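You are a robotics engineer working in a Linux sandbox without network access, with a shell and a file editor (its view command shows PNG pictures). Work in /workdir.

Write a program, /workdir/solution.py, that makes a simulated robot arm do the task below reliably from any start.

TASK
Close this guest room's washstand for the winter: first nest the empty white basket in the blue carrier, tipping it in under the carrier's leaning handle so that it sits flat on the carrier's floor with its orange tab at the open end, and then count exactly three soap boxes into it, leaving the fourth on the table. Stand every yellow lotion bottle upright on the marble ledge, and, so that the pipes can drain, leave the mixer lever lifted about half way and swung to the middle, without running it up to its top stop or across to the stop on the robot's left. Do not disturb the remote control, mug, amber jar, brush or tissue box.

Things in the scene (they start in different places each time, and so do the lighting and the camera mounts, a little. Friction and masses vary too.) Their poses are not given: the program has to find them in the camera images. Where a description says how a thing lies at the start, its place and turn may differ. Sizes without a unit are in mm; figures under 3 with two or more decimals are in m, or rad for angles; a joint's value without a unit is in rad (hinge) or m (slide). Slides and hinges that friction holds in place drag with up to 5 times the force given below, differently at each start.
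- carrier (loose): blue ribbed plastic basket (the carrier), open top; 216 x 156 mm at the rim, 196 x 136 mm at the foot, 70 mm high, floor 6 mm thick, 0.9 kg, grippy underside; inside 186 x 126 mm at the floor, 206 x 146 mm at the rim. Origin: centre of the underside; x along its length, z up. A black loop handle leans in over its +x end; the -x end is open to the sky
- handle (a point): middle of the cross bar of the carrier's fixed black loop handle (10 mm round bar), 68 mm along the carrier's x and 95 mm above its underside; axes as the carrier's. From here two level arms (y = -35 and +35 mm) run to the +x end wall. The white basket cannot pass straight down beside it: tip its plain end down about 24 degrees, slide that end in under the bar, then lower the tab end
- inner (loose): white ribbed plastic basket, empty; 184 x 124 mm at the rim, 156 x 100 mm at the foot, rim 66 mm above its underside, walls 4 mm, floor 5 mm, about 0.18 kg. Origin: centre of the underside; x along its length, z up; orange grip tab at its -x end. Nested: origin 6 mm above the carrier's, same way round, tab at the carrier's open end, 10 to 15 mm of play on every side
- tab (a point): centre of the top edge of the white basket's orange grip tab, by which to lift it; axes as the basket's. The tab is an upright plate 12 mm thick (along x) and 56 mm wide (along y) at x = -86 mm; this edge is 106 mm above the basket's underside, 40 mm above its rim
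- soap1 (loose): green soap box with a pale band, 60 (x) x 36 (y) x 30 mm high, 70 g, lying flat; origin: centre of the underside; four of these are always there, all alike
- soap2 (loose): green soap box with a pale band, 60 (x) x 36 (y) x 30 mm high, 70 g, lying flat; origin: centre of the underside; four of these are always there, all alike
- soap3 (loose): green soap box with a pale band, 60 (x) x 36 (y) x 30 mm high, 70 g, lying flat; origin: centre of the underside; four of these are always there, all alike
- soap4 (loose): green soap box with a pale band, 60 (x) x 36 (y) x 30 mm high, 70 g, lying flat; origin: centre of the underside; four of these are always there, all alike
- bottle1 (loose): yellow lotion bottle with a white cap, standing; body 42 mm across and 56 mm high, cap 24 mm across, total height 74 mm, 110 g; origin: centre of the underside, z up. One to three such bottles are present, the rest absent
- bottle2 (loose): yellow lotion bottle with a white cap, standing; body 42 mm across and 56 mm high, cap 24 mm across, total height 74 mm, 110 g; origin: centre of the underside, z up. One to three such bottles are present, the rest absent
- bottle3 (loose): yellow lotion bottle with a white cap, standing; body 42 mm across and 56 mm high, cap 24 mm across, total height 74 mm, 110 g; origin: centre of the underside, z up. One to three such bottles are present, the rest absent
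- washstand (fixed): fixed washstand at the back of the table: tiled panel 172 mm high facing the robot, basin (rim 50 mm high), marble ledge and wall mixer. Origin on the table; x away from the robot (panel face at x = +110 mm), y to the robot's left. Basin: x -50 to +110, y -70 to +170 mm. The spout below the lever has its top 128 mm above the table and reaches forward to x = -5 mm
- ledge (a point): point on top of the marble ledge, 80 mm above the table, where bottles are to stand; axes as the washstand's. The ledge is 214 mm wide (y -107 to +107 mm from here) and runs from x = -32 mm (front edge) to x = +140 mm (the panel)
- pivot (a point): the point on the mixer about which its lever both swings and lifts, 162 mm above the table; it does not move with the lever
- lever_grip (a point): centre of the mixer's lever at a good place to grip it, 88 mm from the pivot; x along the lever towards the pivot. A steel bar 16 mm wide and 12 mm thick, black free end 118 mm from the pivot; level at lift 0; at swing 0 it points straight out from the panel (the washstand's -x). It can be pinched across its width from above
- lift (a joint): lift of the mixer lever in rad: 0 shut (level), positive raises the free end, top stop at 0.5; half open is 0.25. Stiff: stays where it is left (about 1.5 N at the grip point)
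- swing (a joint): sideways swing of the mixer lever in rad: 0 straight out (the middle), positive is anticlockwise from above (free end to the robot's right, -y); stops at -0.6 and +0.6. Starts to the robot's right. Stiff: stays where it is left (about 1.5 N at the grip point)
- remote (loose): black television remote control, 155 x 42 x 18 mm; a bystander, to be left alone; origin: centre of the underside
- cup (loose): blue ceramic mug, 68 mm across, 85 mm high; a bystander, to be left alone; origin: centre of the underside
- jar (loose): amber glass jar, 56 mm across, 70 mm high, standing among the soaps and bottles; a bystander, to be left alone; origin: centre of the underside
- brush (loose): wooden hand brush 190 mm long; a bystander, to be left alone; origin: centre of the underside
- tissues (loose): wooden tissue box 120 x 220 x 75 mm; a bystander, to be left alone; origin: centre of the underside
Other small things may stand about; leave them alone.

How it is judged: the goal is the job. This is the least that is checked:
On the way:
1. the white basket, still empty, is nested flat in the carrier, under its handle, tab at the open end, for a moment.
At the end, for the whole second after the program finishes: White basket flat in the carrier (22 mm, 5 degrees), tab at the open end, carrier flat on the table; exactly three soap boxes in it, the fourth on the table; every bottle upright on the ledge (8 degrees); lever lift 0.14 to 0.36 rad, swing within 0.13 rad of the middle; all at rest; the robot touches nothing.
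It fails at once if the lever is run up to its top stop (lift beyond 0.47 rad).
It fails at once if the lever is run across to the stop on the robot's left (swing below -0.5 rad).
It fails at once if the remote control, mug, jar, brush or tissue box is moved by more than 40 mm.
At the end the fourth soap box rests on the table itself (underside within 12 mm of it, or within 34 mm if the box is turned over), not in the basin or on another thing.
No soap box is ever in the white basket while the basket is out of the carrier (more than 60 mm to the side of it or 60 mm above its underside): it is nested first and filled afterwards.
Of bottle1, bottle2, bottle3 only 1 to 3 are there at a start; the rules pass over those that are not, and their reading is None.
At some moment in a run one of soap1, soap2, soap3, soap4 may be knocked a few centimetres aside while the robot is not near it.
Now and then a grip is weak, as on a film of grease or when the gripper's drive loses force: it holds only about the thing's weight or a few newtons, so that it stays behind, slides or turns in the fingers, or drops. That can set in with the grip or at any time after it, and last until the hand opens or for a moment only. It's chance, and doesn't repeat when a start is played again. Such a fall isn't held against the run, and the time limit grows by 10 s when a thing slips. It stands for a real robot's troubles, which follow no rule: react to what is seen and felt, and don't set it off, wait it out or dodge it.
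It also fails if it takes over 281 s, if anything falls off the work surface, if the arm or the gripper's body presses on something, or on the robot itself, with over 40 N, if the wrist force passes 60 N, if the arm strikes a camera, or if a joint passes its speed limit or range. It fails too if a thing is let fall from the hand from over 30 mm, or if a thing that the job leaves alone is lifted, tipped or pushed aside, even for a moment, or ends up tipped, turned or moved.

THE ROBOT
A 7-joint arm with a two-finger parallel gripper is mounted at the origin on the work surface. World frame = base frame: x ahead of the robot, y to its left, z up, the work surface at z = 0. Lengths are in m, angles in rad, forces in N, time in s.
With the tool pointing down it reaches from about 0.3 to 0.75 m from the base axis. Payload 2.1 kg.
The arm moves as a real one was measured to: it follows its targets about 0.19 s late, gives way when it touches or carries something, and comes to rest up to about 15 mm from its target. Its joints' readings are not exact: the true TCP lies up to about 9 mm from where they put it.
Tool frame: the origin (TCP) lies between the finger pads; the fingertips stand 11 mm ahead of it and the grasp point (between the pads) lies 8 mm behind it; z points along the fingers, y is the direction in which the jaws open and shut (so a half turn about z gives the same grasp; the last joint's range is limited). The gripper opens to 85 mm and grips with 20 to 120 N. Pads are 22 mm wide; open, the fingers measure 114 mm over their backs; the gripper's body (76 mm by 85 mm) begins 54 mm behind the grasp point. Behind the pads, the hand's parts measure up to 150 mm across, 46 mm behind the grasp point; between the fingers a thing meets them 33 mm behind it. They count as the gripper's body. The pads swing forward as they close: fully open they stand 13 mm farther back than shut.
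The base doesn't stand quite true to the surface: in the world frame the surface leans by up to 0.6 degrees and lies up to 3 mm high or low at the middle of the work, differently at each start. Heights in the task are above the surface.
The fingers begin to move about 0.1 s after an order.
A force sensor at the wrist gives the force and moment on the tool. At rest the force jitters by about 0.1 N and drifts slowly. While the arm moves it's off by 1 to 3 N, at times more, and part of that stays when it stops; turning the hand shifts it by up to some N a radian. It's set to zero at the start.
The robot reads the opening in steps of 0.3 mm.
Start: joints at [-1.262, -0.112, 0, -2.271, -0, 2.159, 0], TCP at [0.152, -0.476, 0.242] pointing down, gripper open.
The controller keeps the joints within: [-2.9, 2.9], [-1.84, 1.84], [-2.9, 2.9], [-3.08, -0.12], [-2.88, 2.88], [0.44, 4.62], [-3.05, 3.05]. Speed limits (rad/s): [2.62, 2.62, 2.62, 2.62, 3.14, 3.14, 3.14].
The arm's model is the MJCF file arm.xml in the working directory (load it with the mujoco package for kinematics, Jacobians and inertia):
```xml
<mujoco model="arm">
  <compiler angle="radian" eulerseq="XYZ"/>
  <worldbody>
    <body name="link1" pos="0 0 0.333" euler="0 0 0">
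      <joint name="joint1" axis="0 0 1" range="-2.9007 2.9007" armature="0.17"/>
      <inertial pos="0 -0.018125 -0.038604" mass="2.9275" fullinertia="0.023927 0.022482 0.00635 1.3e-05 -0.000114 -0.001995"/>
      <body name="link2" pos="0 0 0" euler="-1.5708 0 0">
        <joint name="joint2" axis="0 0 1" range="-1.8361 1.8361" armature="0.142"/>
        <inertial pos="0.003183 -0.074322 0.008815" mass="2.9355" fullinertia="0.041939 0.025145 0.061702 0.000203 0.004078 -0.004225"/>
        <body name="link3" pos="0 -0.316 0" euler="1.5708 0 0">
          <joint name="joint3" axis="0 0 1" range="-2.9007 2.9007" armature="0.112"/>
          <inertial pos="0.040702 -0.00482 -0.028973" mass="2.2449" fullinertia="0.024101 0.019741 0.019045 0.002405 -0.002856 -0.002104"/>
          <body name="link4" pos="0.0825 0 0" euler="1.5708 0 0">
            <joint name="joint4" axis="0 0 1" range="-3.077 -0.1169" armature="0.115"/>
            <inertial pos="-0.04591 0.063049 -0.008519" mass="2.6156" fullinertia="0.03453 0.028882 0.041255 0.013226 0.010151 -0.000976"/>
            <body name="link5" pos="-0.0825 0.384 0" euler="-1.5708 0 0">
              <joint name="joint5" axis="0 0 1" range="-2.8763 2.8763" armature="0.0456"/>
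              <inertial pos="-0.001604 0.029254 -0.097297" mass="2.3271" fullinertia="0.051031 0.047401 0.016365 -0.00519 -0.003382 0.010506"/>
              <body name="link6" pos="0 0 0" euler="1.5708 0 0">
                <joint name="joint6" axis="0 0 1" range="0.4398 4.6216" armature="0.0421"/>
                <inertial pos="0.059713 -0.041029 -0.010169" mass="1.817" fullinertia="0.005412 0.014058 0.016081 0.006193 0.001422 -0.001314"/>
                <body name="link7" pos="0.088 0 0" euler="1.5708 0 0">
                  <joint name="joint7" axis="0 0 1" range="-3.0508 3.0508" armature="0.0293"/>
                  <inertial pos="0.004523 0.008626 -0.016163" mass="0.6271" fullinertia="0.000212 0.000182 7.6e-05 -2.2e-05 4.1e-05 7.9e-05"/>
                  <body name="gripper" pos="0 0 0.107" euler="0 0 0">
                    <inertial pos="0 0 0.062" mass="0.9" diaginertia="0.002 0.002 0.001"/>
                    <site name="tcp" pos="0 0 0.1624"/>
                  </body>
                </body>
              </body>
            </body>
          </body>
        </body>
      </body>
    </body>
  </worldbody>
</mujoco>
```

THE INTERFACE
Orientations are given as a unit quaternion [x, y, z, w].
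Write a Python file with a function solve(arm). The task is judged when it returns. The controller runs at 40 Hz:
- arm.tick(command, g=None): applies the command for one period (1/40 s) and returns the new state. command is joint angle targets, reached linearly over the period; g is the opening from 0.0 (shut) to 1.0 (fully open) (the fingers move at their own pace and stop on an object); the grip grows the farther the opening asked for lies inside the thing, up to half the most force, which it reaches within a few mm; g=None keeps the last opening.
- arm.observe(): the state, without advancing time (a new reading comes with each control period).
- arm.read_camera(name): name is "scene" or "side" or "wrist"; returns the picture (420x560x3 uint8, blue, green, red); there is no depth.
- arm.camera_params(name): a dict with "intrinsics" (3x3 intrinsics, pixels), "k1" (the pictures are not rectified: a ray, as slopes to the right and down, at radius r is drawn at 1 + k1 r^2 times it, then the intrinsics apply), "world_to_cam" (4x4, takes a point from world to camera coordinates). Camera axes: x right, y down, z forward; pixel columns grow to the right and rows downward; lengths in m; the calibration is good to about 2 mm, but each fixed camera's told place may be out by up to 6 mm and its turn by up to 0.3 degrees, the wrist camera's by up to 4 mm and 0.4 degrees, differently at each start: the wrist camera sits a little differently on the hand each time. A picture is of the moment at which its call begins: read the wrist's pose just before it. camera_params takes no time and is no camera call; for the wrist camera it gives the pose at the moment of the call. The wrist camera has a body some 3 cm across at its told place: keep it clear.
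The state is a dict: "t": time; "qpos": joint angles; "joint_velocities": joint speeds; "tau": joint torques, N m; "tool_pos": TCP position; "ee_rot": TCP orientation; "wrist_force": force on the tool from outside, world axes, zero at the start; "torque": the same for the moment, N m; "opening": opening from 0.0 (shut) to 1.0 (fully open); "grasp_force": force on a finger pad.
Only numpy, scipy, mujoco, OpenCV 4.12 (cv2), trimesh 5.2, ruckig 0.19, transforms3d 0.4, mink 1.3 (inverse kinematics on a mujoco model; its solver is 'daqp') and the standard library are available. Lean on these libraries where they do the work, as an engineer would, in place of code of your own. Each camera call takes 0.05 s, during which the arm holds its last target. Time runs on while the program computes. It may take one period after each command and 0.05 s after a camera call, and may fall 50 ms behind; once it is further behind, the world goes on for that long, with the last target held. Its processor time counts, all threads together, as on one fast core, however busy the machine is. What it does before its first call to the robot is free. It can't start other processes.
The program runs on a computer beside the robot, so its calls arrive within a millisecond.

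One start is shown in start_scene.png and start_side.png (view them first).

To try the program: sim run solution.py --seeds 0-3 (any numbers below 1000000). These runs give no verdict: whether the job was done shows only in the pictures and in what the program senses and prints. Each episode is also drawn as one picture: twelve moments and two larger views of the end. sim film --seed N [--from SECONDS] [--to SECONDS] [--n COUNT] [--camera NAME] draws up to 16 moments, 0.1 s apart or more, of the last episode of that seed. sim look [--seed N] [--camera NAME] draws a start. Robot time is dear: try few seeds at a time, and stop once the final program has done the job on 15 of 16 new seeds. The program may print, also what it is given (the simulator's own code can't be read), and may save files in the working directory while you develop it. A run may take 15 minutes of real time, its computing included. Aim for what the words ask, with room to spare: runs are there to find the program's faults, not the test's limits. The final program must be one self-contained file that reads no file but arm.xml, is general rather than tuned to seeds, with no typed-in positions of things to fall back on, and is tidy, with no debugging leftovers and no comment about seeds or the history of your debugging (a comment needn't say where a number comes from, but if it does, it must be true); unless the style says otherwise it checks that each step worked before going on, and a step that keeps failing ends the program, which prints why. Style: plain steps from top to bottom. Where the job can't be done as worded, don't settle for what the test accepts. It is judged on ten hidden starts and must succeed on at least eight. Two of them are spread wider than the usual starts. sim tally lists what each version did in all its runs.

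```bash
cd /workdir; ls -la; sim --help; nproc; python -V
```

View /workdir/start_scene.png

View /workdir/start_side.png

```text
total 712
drwxr-xr-x  3 agent agent   4096 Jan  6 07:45 .
drwxr-xr-x 23 root  root    4096 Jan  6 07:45 ..
-rw-r--r--  1 agent agent   2518 Jan  1  1970 arm.xml
drwxr-xr-x  2 agent agent   4096 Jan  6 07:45 pics
-rw-r--r--  1 agent agent 365406 Jan  1  1970 start_scene.png
-rw-r--r--  1 agent agent 342483 Jan  1  1970 start_side.png
usage: sim [-h] {run,look,film,tally} ...

positional arguments:
  {run,look,film,tally}

options:
  -h, --help            show this help message and exit
4
Python 3.13.15
```

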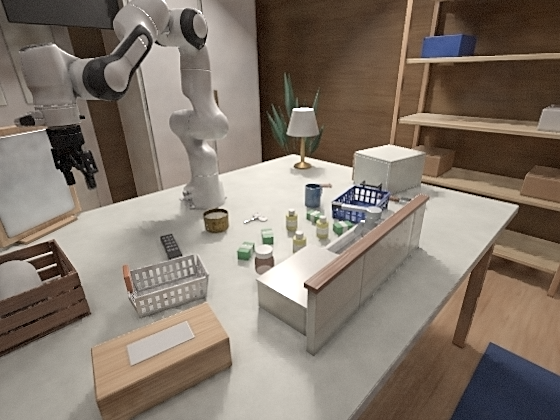

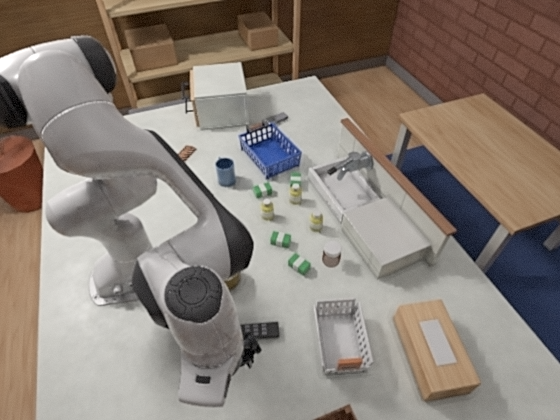

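```bash
cd /workdir; for c in run look film tally; do sim $c --help; done; ls pics; for s in 0 1 2 3 4 5; do sim look --seed $s --camera side; done; sim look --seed 0 --camera wrist; ls pics
```

```text
usage: sim run [-h] [--seeds SEEDS] [--film] program

positional arguments:
  program

options:
  -h, --help     show this help message and exit
  --seeds SEEDS
  --film
usage: sim look [-h] [--seed SEED] [--camera CAMERA]

options:
  -h, --help       show this help message and exit
  --seed SEED
  --camera CAMERA
usage: sim film [-h] [--seed SEED] [--from START] [--to STOP] [--n N]
                [--camera CAMERA]

options:
  -h, --help       show this help message and exit
  --seed SEED
  --from START
  --to STOP
  --n N
  --camera CAMERA
usage: sim tally [-h] [program]

positional arguments:
  program

options:
  -h, --help  show this help message and exit
picture: /workdir/pics/look_1.png
picture: /workdir/pics/look_2.png
picture: /workdir/pics/look_3.png
picture: /workdir/pics/look_4.png
picture: /workdir/pics/look_5.png
picture: /workdir/pics/look_6.png
picture: /workdir/pics/look_7.png
look_1.png
look_2.png
look_3.png
look_4.png
look_5.png
look_6.png
look_7.png
```

```bash
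cd /workdir; python -c "
import cv2,numpy as np
I=[cv2.imread(f'pics/look_{i}.png') for i in range(1,8)]
print([i.shape for i in I])
cv2.imwrite('m.png',np.vstack([np.hstack(I[:3]),np.hstack(I[3:6])]))"
```

View /workdir/m.png

View /workdir/pics/look_7.png

```text
[(420, 560, 3), (420, 560, 3), (420, 560, 3), (420, 560, 3), (420, 560, 3), (420, 560, 3), (420, 560, 3)]
```

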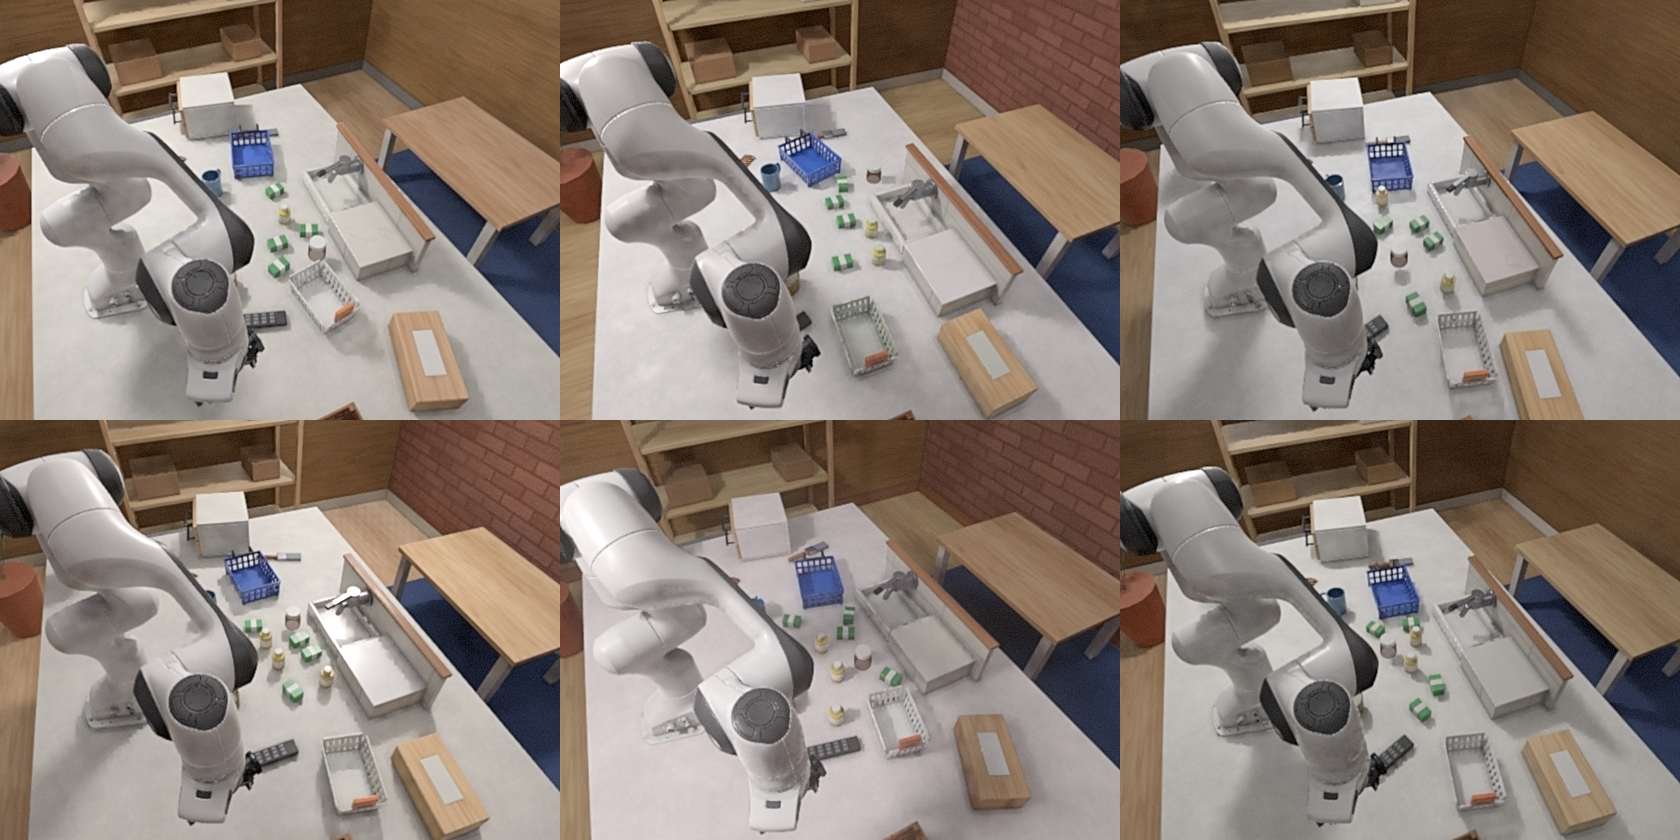

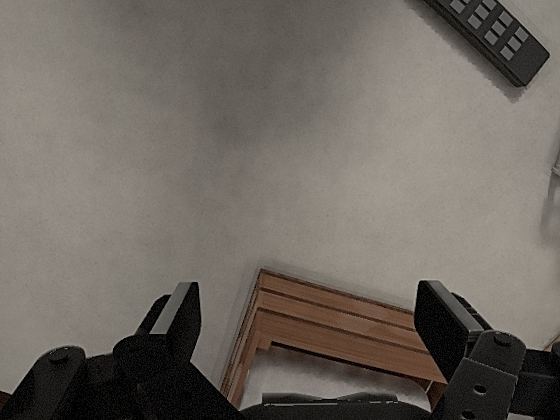

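```bash
cd /workdir; mkdir -p data; cat > p0.py <<'E'
import numpy as np
from scipy.spatial.transform import Rotation as R
np.set_printoptions(precision=4,suppress=True)
def solve(arm):
    s=arm.observe(); print(s)
    for n in ['scene','side','wrist']:
        p=arm.camera_params(n); print(n,p); print(np.linalg.inv(p['world_to_cam']))
    T=np.eye(4);T[:3,:3]=R.from_quat(s['ee_rot']).as_matrix();T[:3,3]=s['tool_pos']
    print(T); print(np.linalg.inv(T)@np.linalg.inv(p['world_to_cam']))
    print([a for a in dir(arm) if a[0]!='_'])
E
sim run p0.py --seeds 0
```

```text
seed 0: ran (1.3 s)
  peaks (forces smoothed over 0.04 s; joint_speed as a share of its limit): {'wrist_N': 0.07, 'joint_speed': 0.0}
  printed:
    {'t': 0.0, 'qpos': array([-1.262 , -0.112 ,  0.    , -2.2702,  0.    ,  2.1592,  0.    ]), 'joint_velocities': array([-0.0023, -0.0015, -0.002 , -0.0007,  0.0011,  0.0035,  0.0006]), 'tau': array([ -0.0542, -26.3862,  -0.1678,  22.7944,   0.6677,   2.3761,
            -0.0105]), 'tool_pos': array([ 0.1521, -0.4766,  0.2428]), 'ee_rot': array([ 0.8074, -0.5899,  0.0004,  0.0003]), 'wrist_force': array([0., 0., 0.]), 'torque': array([-0.0016, -0.001 , -0.0024]), 'grasp_force': 0.0, 'opening': 1.0004683840749413}
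    scene {'intrinsics': array([[314.8054,   0.    , 279.0976],
           [  0.    , 314.8054, 207.1142],
           [  0.    ,   0.    ,   1.    ]]), 'k1': 0.015995369031387797, 'world_to_cam': array([[ 0.688 ,  0.7257,  0.0093, -0.308 ],
           [ 0.2905, -0.2636, -0.9198, -0.0275],
           [-0.665 ,  0.6356, -0.3922,  1.3909],
           [ 0.    ,  0.    ,  0.    ,  1.    ]])}
    [[ 0.688   0.2905 -0.665   1.1449]
     [ 0.7257 -0.2636  0.6356 -0.6677]
     [ 0.0093 -0.9198 -0.3922  0.523 ]
     [ 0.      0.      0.      1.    ]]
    side {'intrinsics': array([[383.8717,   0.    , 279.5417],
           [  0.    , 383.8717, 209.245 ],
           [  0.    ,   0.    ,   1.    ]]), 'k1': -0.019418283345283383, 'world_to_cam': array([[ 0.9136, -0.4065, -0.0136, -0.421 ],
           [-0.3047, -0.662 , -0.6848,  0.2185],
           [ 0.2694,  0.6297, -0.7286,  1.1441],
           [ 0.    ,  0.    ,  0.    ,  1.    ]])}
    [[ 0.9136 -0.3047  0.2694  0.143 ]
     [-0.4065 -0.662   0.6297 -0.7469]
     [-0.0136 -0.6848 -0.7286  0.9775]
     [ 0.      0.      0.      1.    ]]
    wrist {'intrinsics': array([[366.6744,   0.    , 281.1714],
           [  0.    , 366.6744, 214.7478],
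           [  0.    ,   0.    ,   1.    ]]), 'k1': -0.08359454566481708, 'world_to_cam': array([[ 0.9527,  0.3038, -0.0007,  0.0095],
           [ 0.2919, -0.9146,  0.2798, -0.5167],
           [ 0.0844, -0.2668, -0.96  ,  0.2393],
           [ 0.    ,  0.    ,  0.    ,  1.    ]])}
    [[ 0.9527  0.2919  0.0844  0.1216]
     [ 0.3038 -0.9146 -0.2668 -0.4116]
     [-0.0007  0.2798 -0.96    0.3743]
     [ 0.      0.      0.      1.    ]]
    [[ 0.3039 -0.9527  0.0003  0.1521]
     [-0.9527 -0.3039 -0.0009 -0.4766]
     [ 0.001   0.     -1.      0.2428]
     [ 0.      0.      0.      1.    ]]
    [[ 0.0001  0.9603  0.2789 -0.0711]
     [-1.     -0.0001  0.0007  0.0093]
     [ 0.0007 -0.2789  0.9603 -0.1316]
     [ 0.      0.      0.      1.    ]]
    ['IKError', 'camera_params', 'observe', 'read_camera', 'tick']
1 run
```

```bash
cd /workdir; cat > base.py <<'E'
import numpy as np, mujoco, cv2, pickle, time, os
from scipy.spatial.transform import Rotation as Rot
np.set_printoptions(precision=4,suppress=True,linewidth=160)
DT=1/40
M=mujoco.MjModel.from_xml_path('arm.xml'); D=mujoco.MjData(M)
LO=np.array([-2.9,-1.84,-2.9,-3.08,-2.88,0.44,-3.05])+.04; HI=np.array([2.9,1.84,2.9,-.12,2.88,4.62,3.05])-.04
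def fk(q):
    D.qpos[:]=q; mujoco.mj_kinematics(M,D); return D.site_xpos[0].copy(), D.site_xmat[0].reshape(3,3).copy()
def ik(p,R,q):
    q=q.copy(); J=np.zeros((6,7))
    for i in range(30):
        a,B=fk(q); e=np.r_[p-a,Rot.from_matrix(R@B.T).as_rotvec()]
        if i and np.abs(e).max()<1e-5: break
        mujoco.mj_comPos(M,D); mujoco.mj_jacSite(M,D,J[:3],J[3:],0)
        P=J.T@np.linalg.inv(J@J.T+1e-5*np.eye(6)); n=np.zeros(7); 
        if i==0: n[2]=-.05*q[2]
        q=np.clip(q+P@e+n-P@(J@n),LO,HI)
    return q
def down(yaw,pitch=0):
    return Rot.from_euler('ZYX',[yaw,pitch,np.pi]).as_matrix()
class Rb:
    def __init__(s,arm):
        s.a=arm; s.s=arm.observe(); s.q=s.s['qpos'].copy(); s.p=fk(s.q)[0]; s.ang=np.array([s.q[0]-s.q[6],0]); s.log=[]
    def tick(s,g=None):
        s.s=s.a.tick(s.q,g); s.log.append((s.q.copy(),s.s))
    def move(s,p,yaw,pitch=0,v=.3):
        p=np.array(p);ang=np.array([yaw,pitch]);T=max(.4,1.875*np.linalg.norm(p-s.p)/v/1.5,1.875*np.abs(ang-s.ang).max()/1.8);n=int(T/DT)
        for i in range(1,n+1):
            u=i/n;u=u**3*(10-15*u+6*u*u)
            s.q=ik(s.p+u*(p-s.p),down(*(s.ang+u*(ang-s.ang))),s.q); s.tick()
        s.p=p;s.ang=ang
    def wait(s,t,g=None):
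        for i in range(int(t/DT)): s.tick(g)
    def snap(s,n):
        p=s.a.camera_params(n); st=s.a.observe(); return dict(name=n,par=p,st=st,img=s.a.read_camera(n))
E
cat base.py > p1.py; cat >> p1.py <<'E'
def solve(arm):
    r=Rb(arm); V=[r.snap('scene'),r.snap('side')]
    for p,yaw in [((.42,-.3,.3),0),((.45,0,.3),0),((.42,.3,.3),0),((.45,.25,.2),1.57),((.62,.05,.3),0),((.62,-.12,.3),0),((.45,0,.18),0),((.45,0,.18),1.57),((.45,-.3,.2),1.57)]:
        r.move(p,yaw); r.wait(.8); V.append(r.snap('wrist')); print(p,r.s['tool_pos']-p,r.s['qpos']-r.q,r.s['wrist_force'])
    r.wait(1.2,0); V.append(r.snap('wrist'));V+=[r.snap('scene'),r.snap('side')]
    n=len(os.listdir('data')); pickle.dump((V,r.log),open(f'data/s{os.getpid()}.pk','wb')); print(os.getpid())
E
sim run p1.py --seeds 0,3; ls data
```

```text
seed 0: ran (22.05 s)
  peaks (forces smoothed over 0.04 s; joint_speed as a share of its limit): {'wrist_N': 3.11, 'joint_speed': 0.59}
  printed:
    (0.42, -0.3, 0.3) [-0.0022 -0.0008 -0.003 ] [-0.0114 -0.0127  0.0138 -0.025  -0.0133  0.0271  0.0198] [-5.3522 -1.9901 -0.6399]
    (0.45, 0, 0.3) [ 0.0057 -0.0039 -0.0009] [-0.0149  0.0175  0.0115  0.0144 -0.0116  0.0048 -0.0114] [-5.4003 -2.3503 -0.0639]
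    (0.42, 0.3, 0.3) [-0.0041 -0.002  -0.0027] [-0.0182 -0.0131  0.0107 -0.0205  0.025   0.0082 -0.0271] [-5.339  -2.248  -0.0976]
    (0.45, 0.25, 0.2) [-0.0019  0.0016  0.0016] [-0.0152  0.0037  0.0127  0.0122  0.0231 -0.022   0.0053] [-3.4915 -8.9897  0.1394]
    (0.62, 0.05, 0.3) [-0.0017 -0.0012 -0.0027] [ 0.0157 -0.0142 -0.017  -0.0296 -0.0001  0.0276 -0.0181] [-5.7557 -2.633  -0.2229]
    (0.62, -0.12, 0.3) [-0.002  -0.0011 -0.0026] [ 0.0021 -0.0148 -0.0008 -0.0301 -0.0084  0.0279  0.0055] [-5.2958 -2.225  -0.2442]
    (0.45, 0, 0.18) [ 0.0031  0.0036 -0.0022] [ 0.0009  0.0253  0.0011  0.0262  0.0193 -0.0205 -0.0236] [-5.3724 -2.7786 -0.1289]
    (0.45, 0, 0.18) [ 0.003   0.0023 -0.0024] [-0.0021  0.0256  0.0011  0.0258  0.0233 -0.0202  0.0049] [-3.4018 -8.8002 -0.4278]
    (0.45, -0.3, 0.2) [-0.0027  0.0009 -0.0024] [ 0.0182 -0.0104 -0.0136 -0.0228 -0.0216  0.0224  0.0224] [-3.5039 -9.0061 -0.3527]
    1373
seed 3: ran (22.05 s)
  peaks (forces smoothed over 0.04 s; joint_speed as a share of its limit): {'wrist_N': 3.11, 'joint_speed': 0.59}
  printed:
    (0.42, -0.3, 0.3) [-0.0022 -0.0008 -0.003 ] [-0.0114 -0.0127  0.0138 -0.025  -0.0133  0.027   0.0198] [-1.2638 -0.0607 -0.711 ]
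    (0.45, 0, 0.3) [ 0.0057 -0.0039 -0.0009] [-0.0149  0.0176  0.0115  0.0145 -0.0116  0.0048 -0.0114] [-1.408   0.2172 -0.4138]
    (0.42, 0.3, 0.3) [-0.0041 -0.002  -0.0027] [-0.0182 -0.0131  0.0107 -0.0205  0.025   0.0082 -0.0271] [-1.264   0.1089  0.0281]
    (0.45, 0.25, 0.2) [-0.0019  0.0016  0.0016] [-0.0152  0.0036  0.0127  0.0122  0.0231 -0.022   0.0053] [-1.6687 -1.2739 -0.5627]
    (0.62, 0.05, 0.3) [-0.0017 -0.0012 -0.0027] [ 0.0157 -0.0142 -0.0169 -0.0297 -0.0001  0.0276 -0.0181] [-1.1298 -0.0122 -0.4875]
    (0.62, -0.12, 0.3) [-0.002  -0.0011 -0.0026] [ 0.0021 -0.0149 -0.0008 -0.0302 -0.0085  0.0279  0.0055] [-1.1799  0.0499 -0.7301]
    (0.45, 0, 0.18) [ 0.0031  0.0036 -0.0022] [ 0.0009  0.0253  0.0011  0.0262  0.0193 -0.0205 -0.0235] [-1.237  -0.1528 -0.4452]
    (0.45, 0, 0.18) [ 0.003   0.0023 -0.0024] [-0.0021  0.0256  0.0011  0.0258  0.0233 -0.0202  0.0049] [-1.7874 -1.2979 -0.534 ]
    (0.45, -0.3, 0.2) [-0.0027  0.0009 -0.0024] [ 0.0182 -0.0104 -0.0136 -0.0228 -0.0216  0.0223  0.0224] [-1.7399 -1.4449 -0.1169]
    1374
seed 0 drawn, picture: /workdir/pics/film_3_0.png
seed 3 drawn, picture: /workdir/pics/film_3_3.png
2 run
s1373.pk
s1374.pk
```

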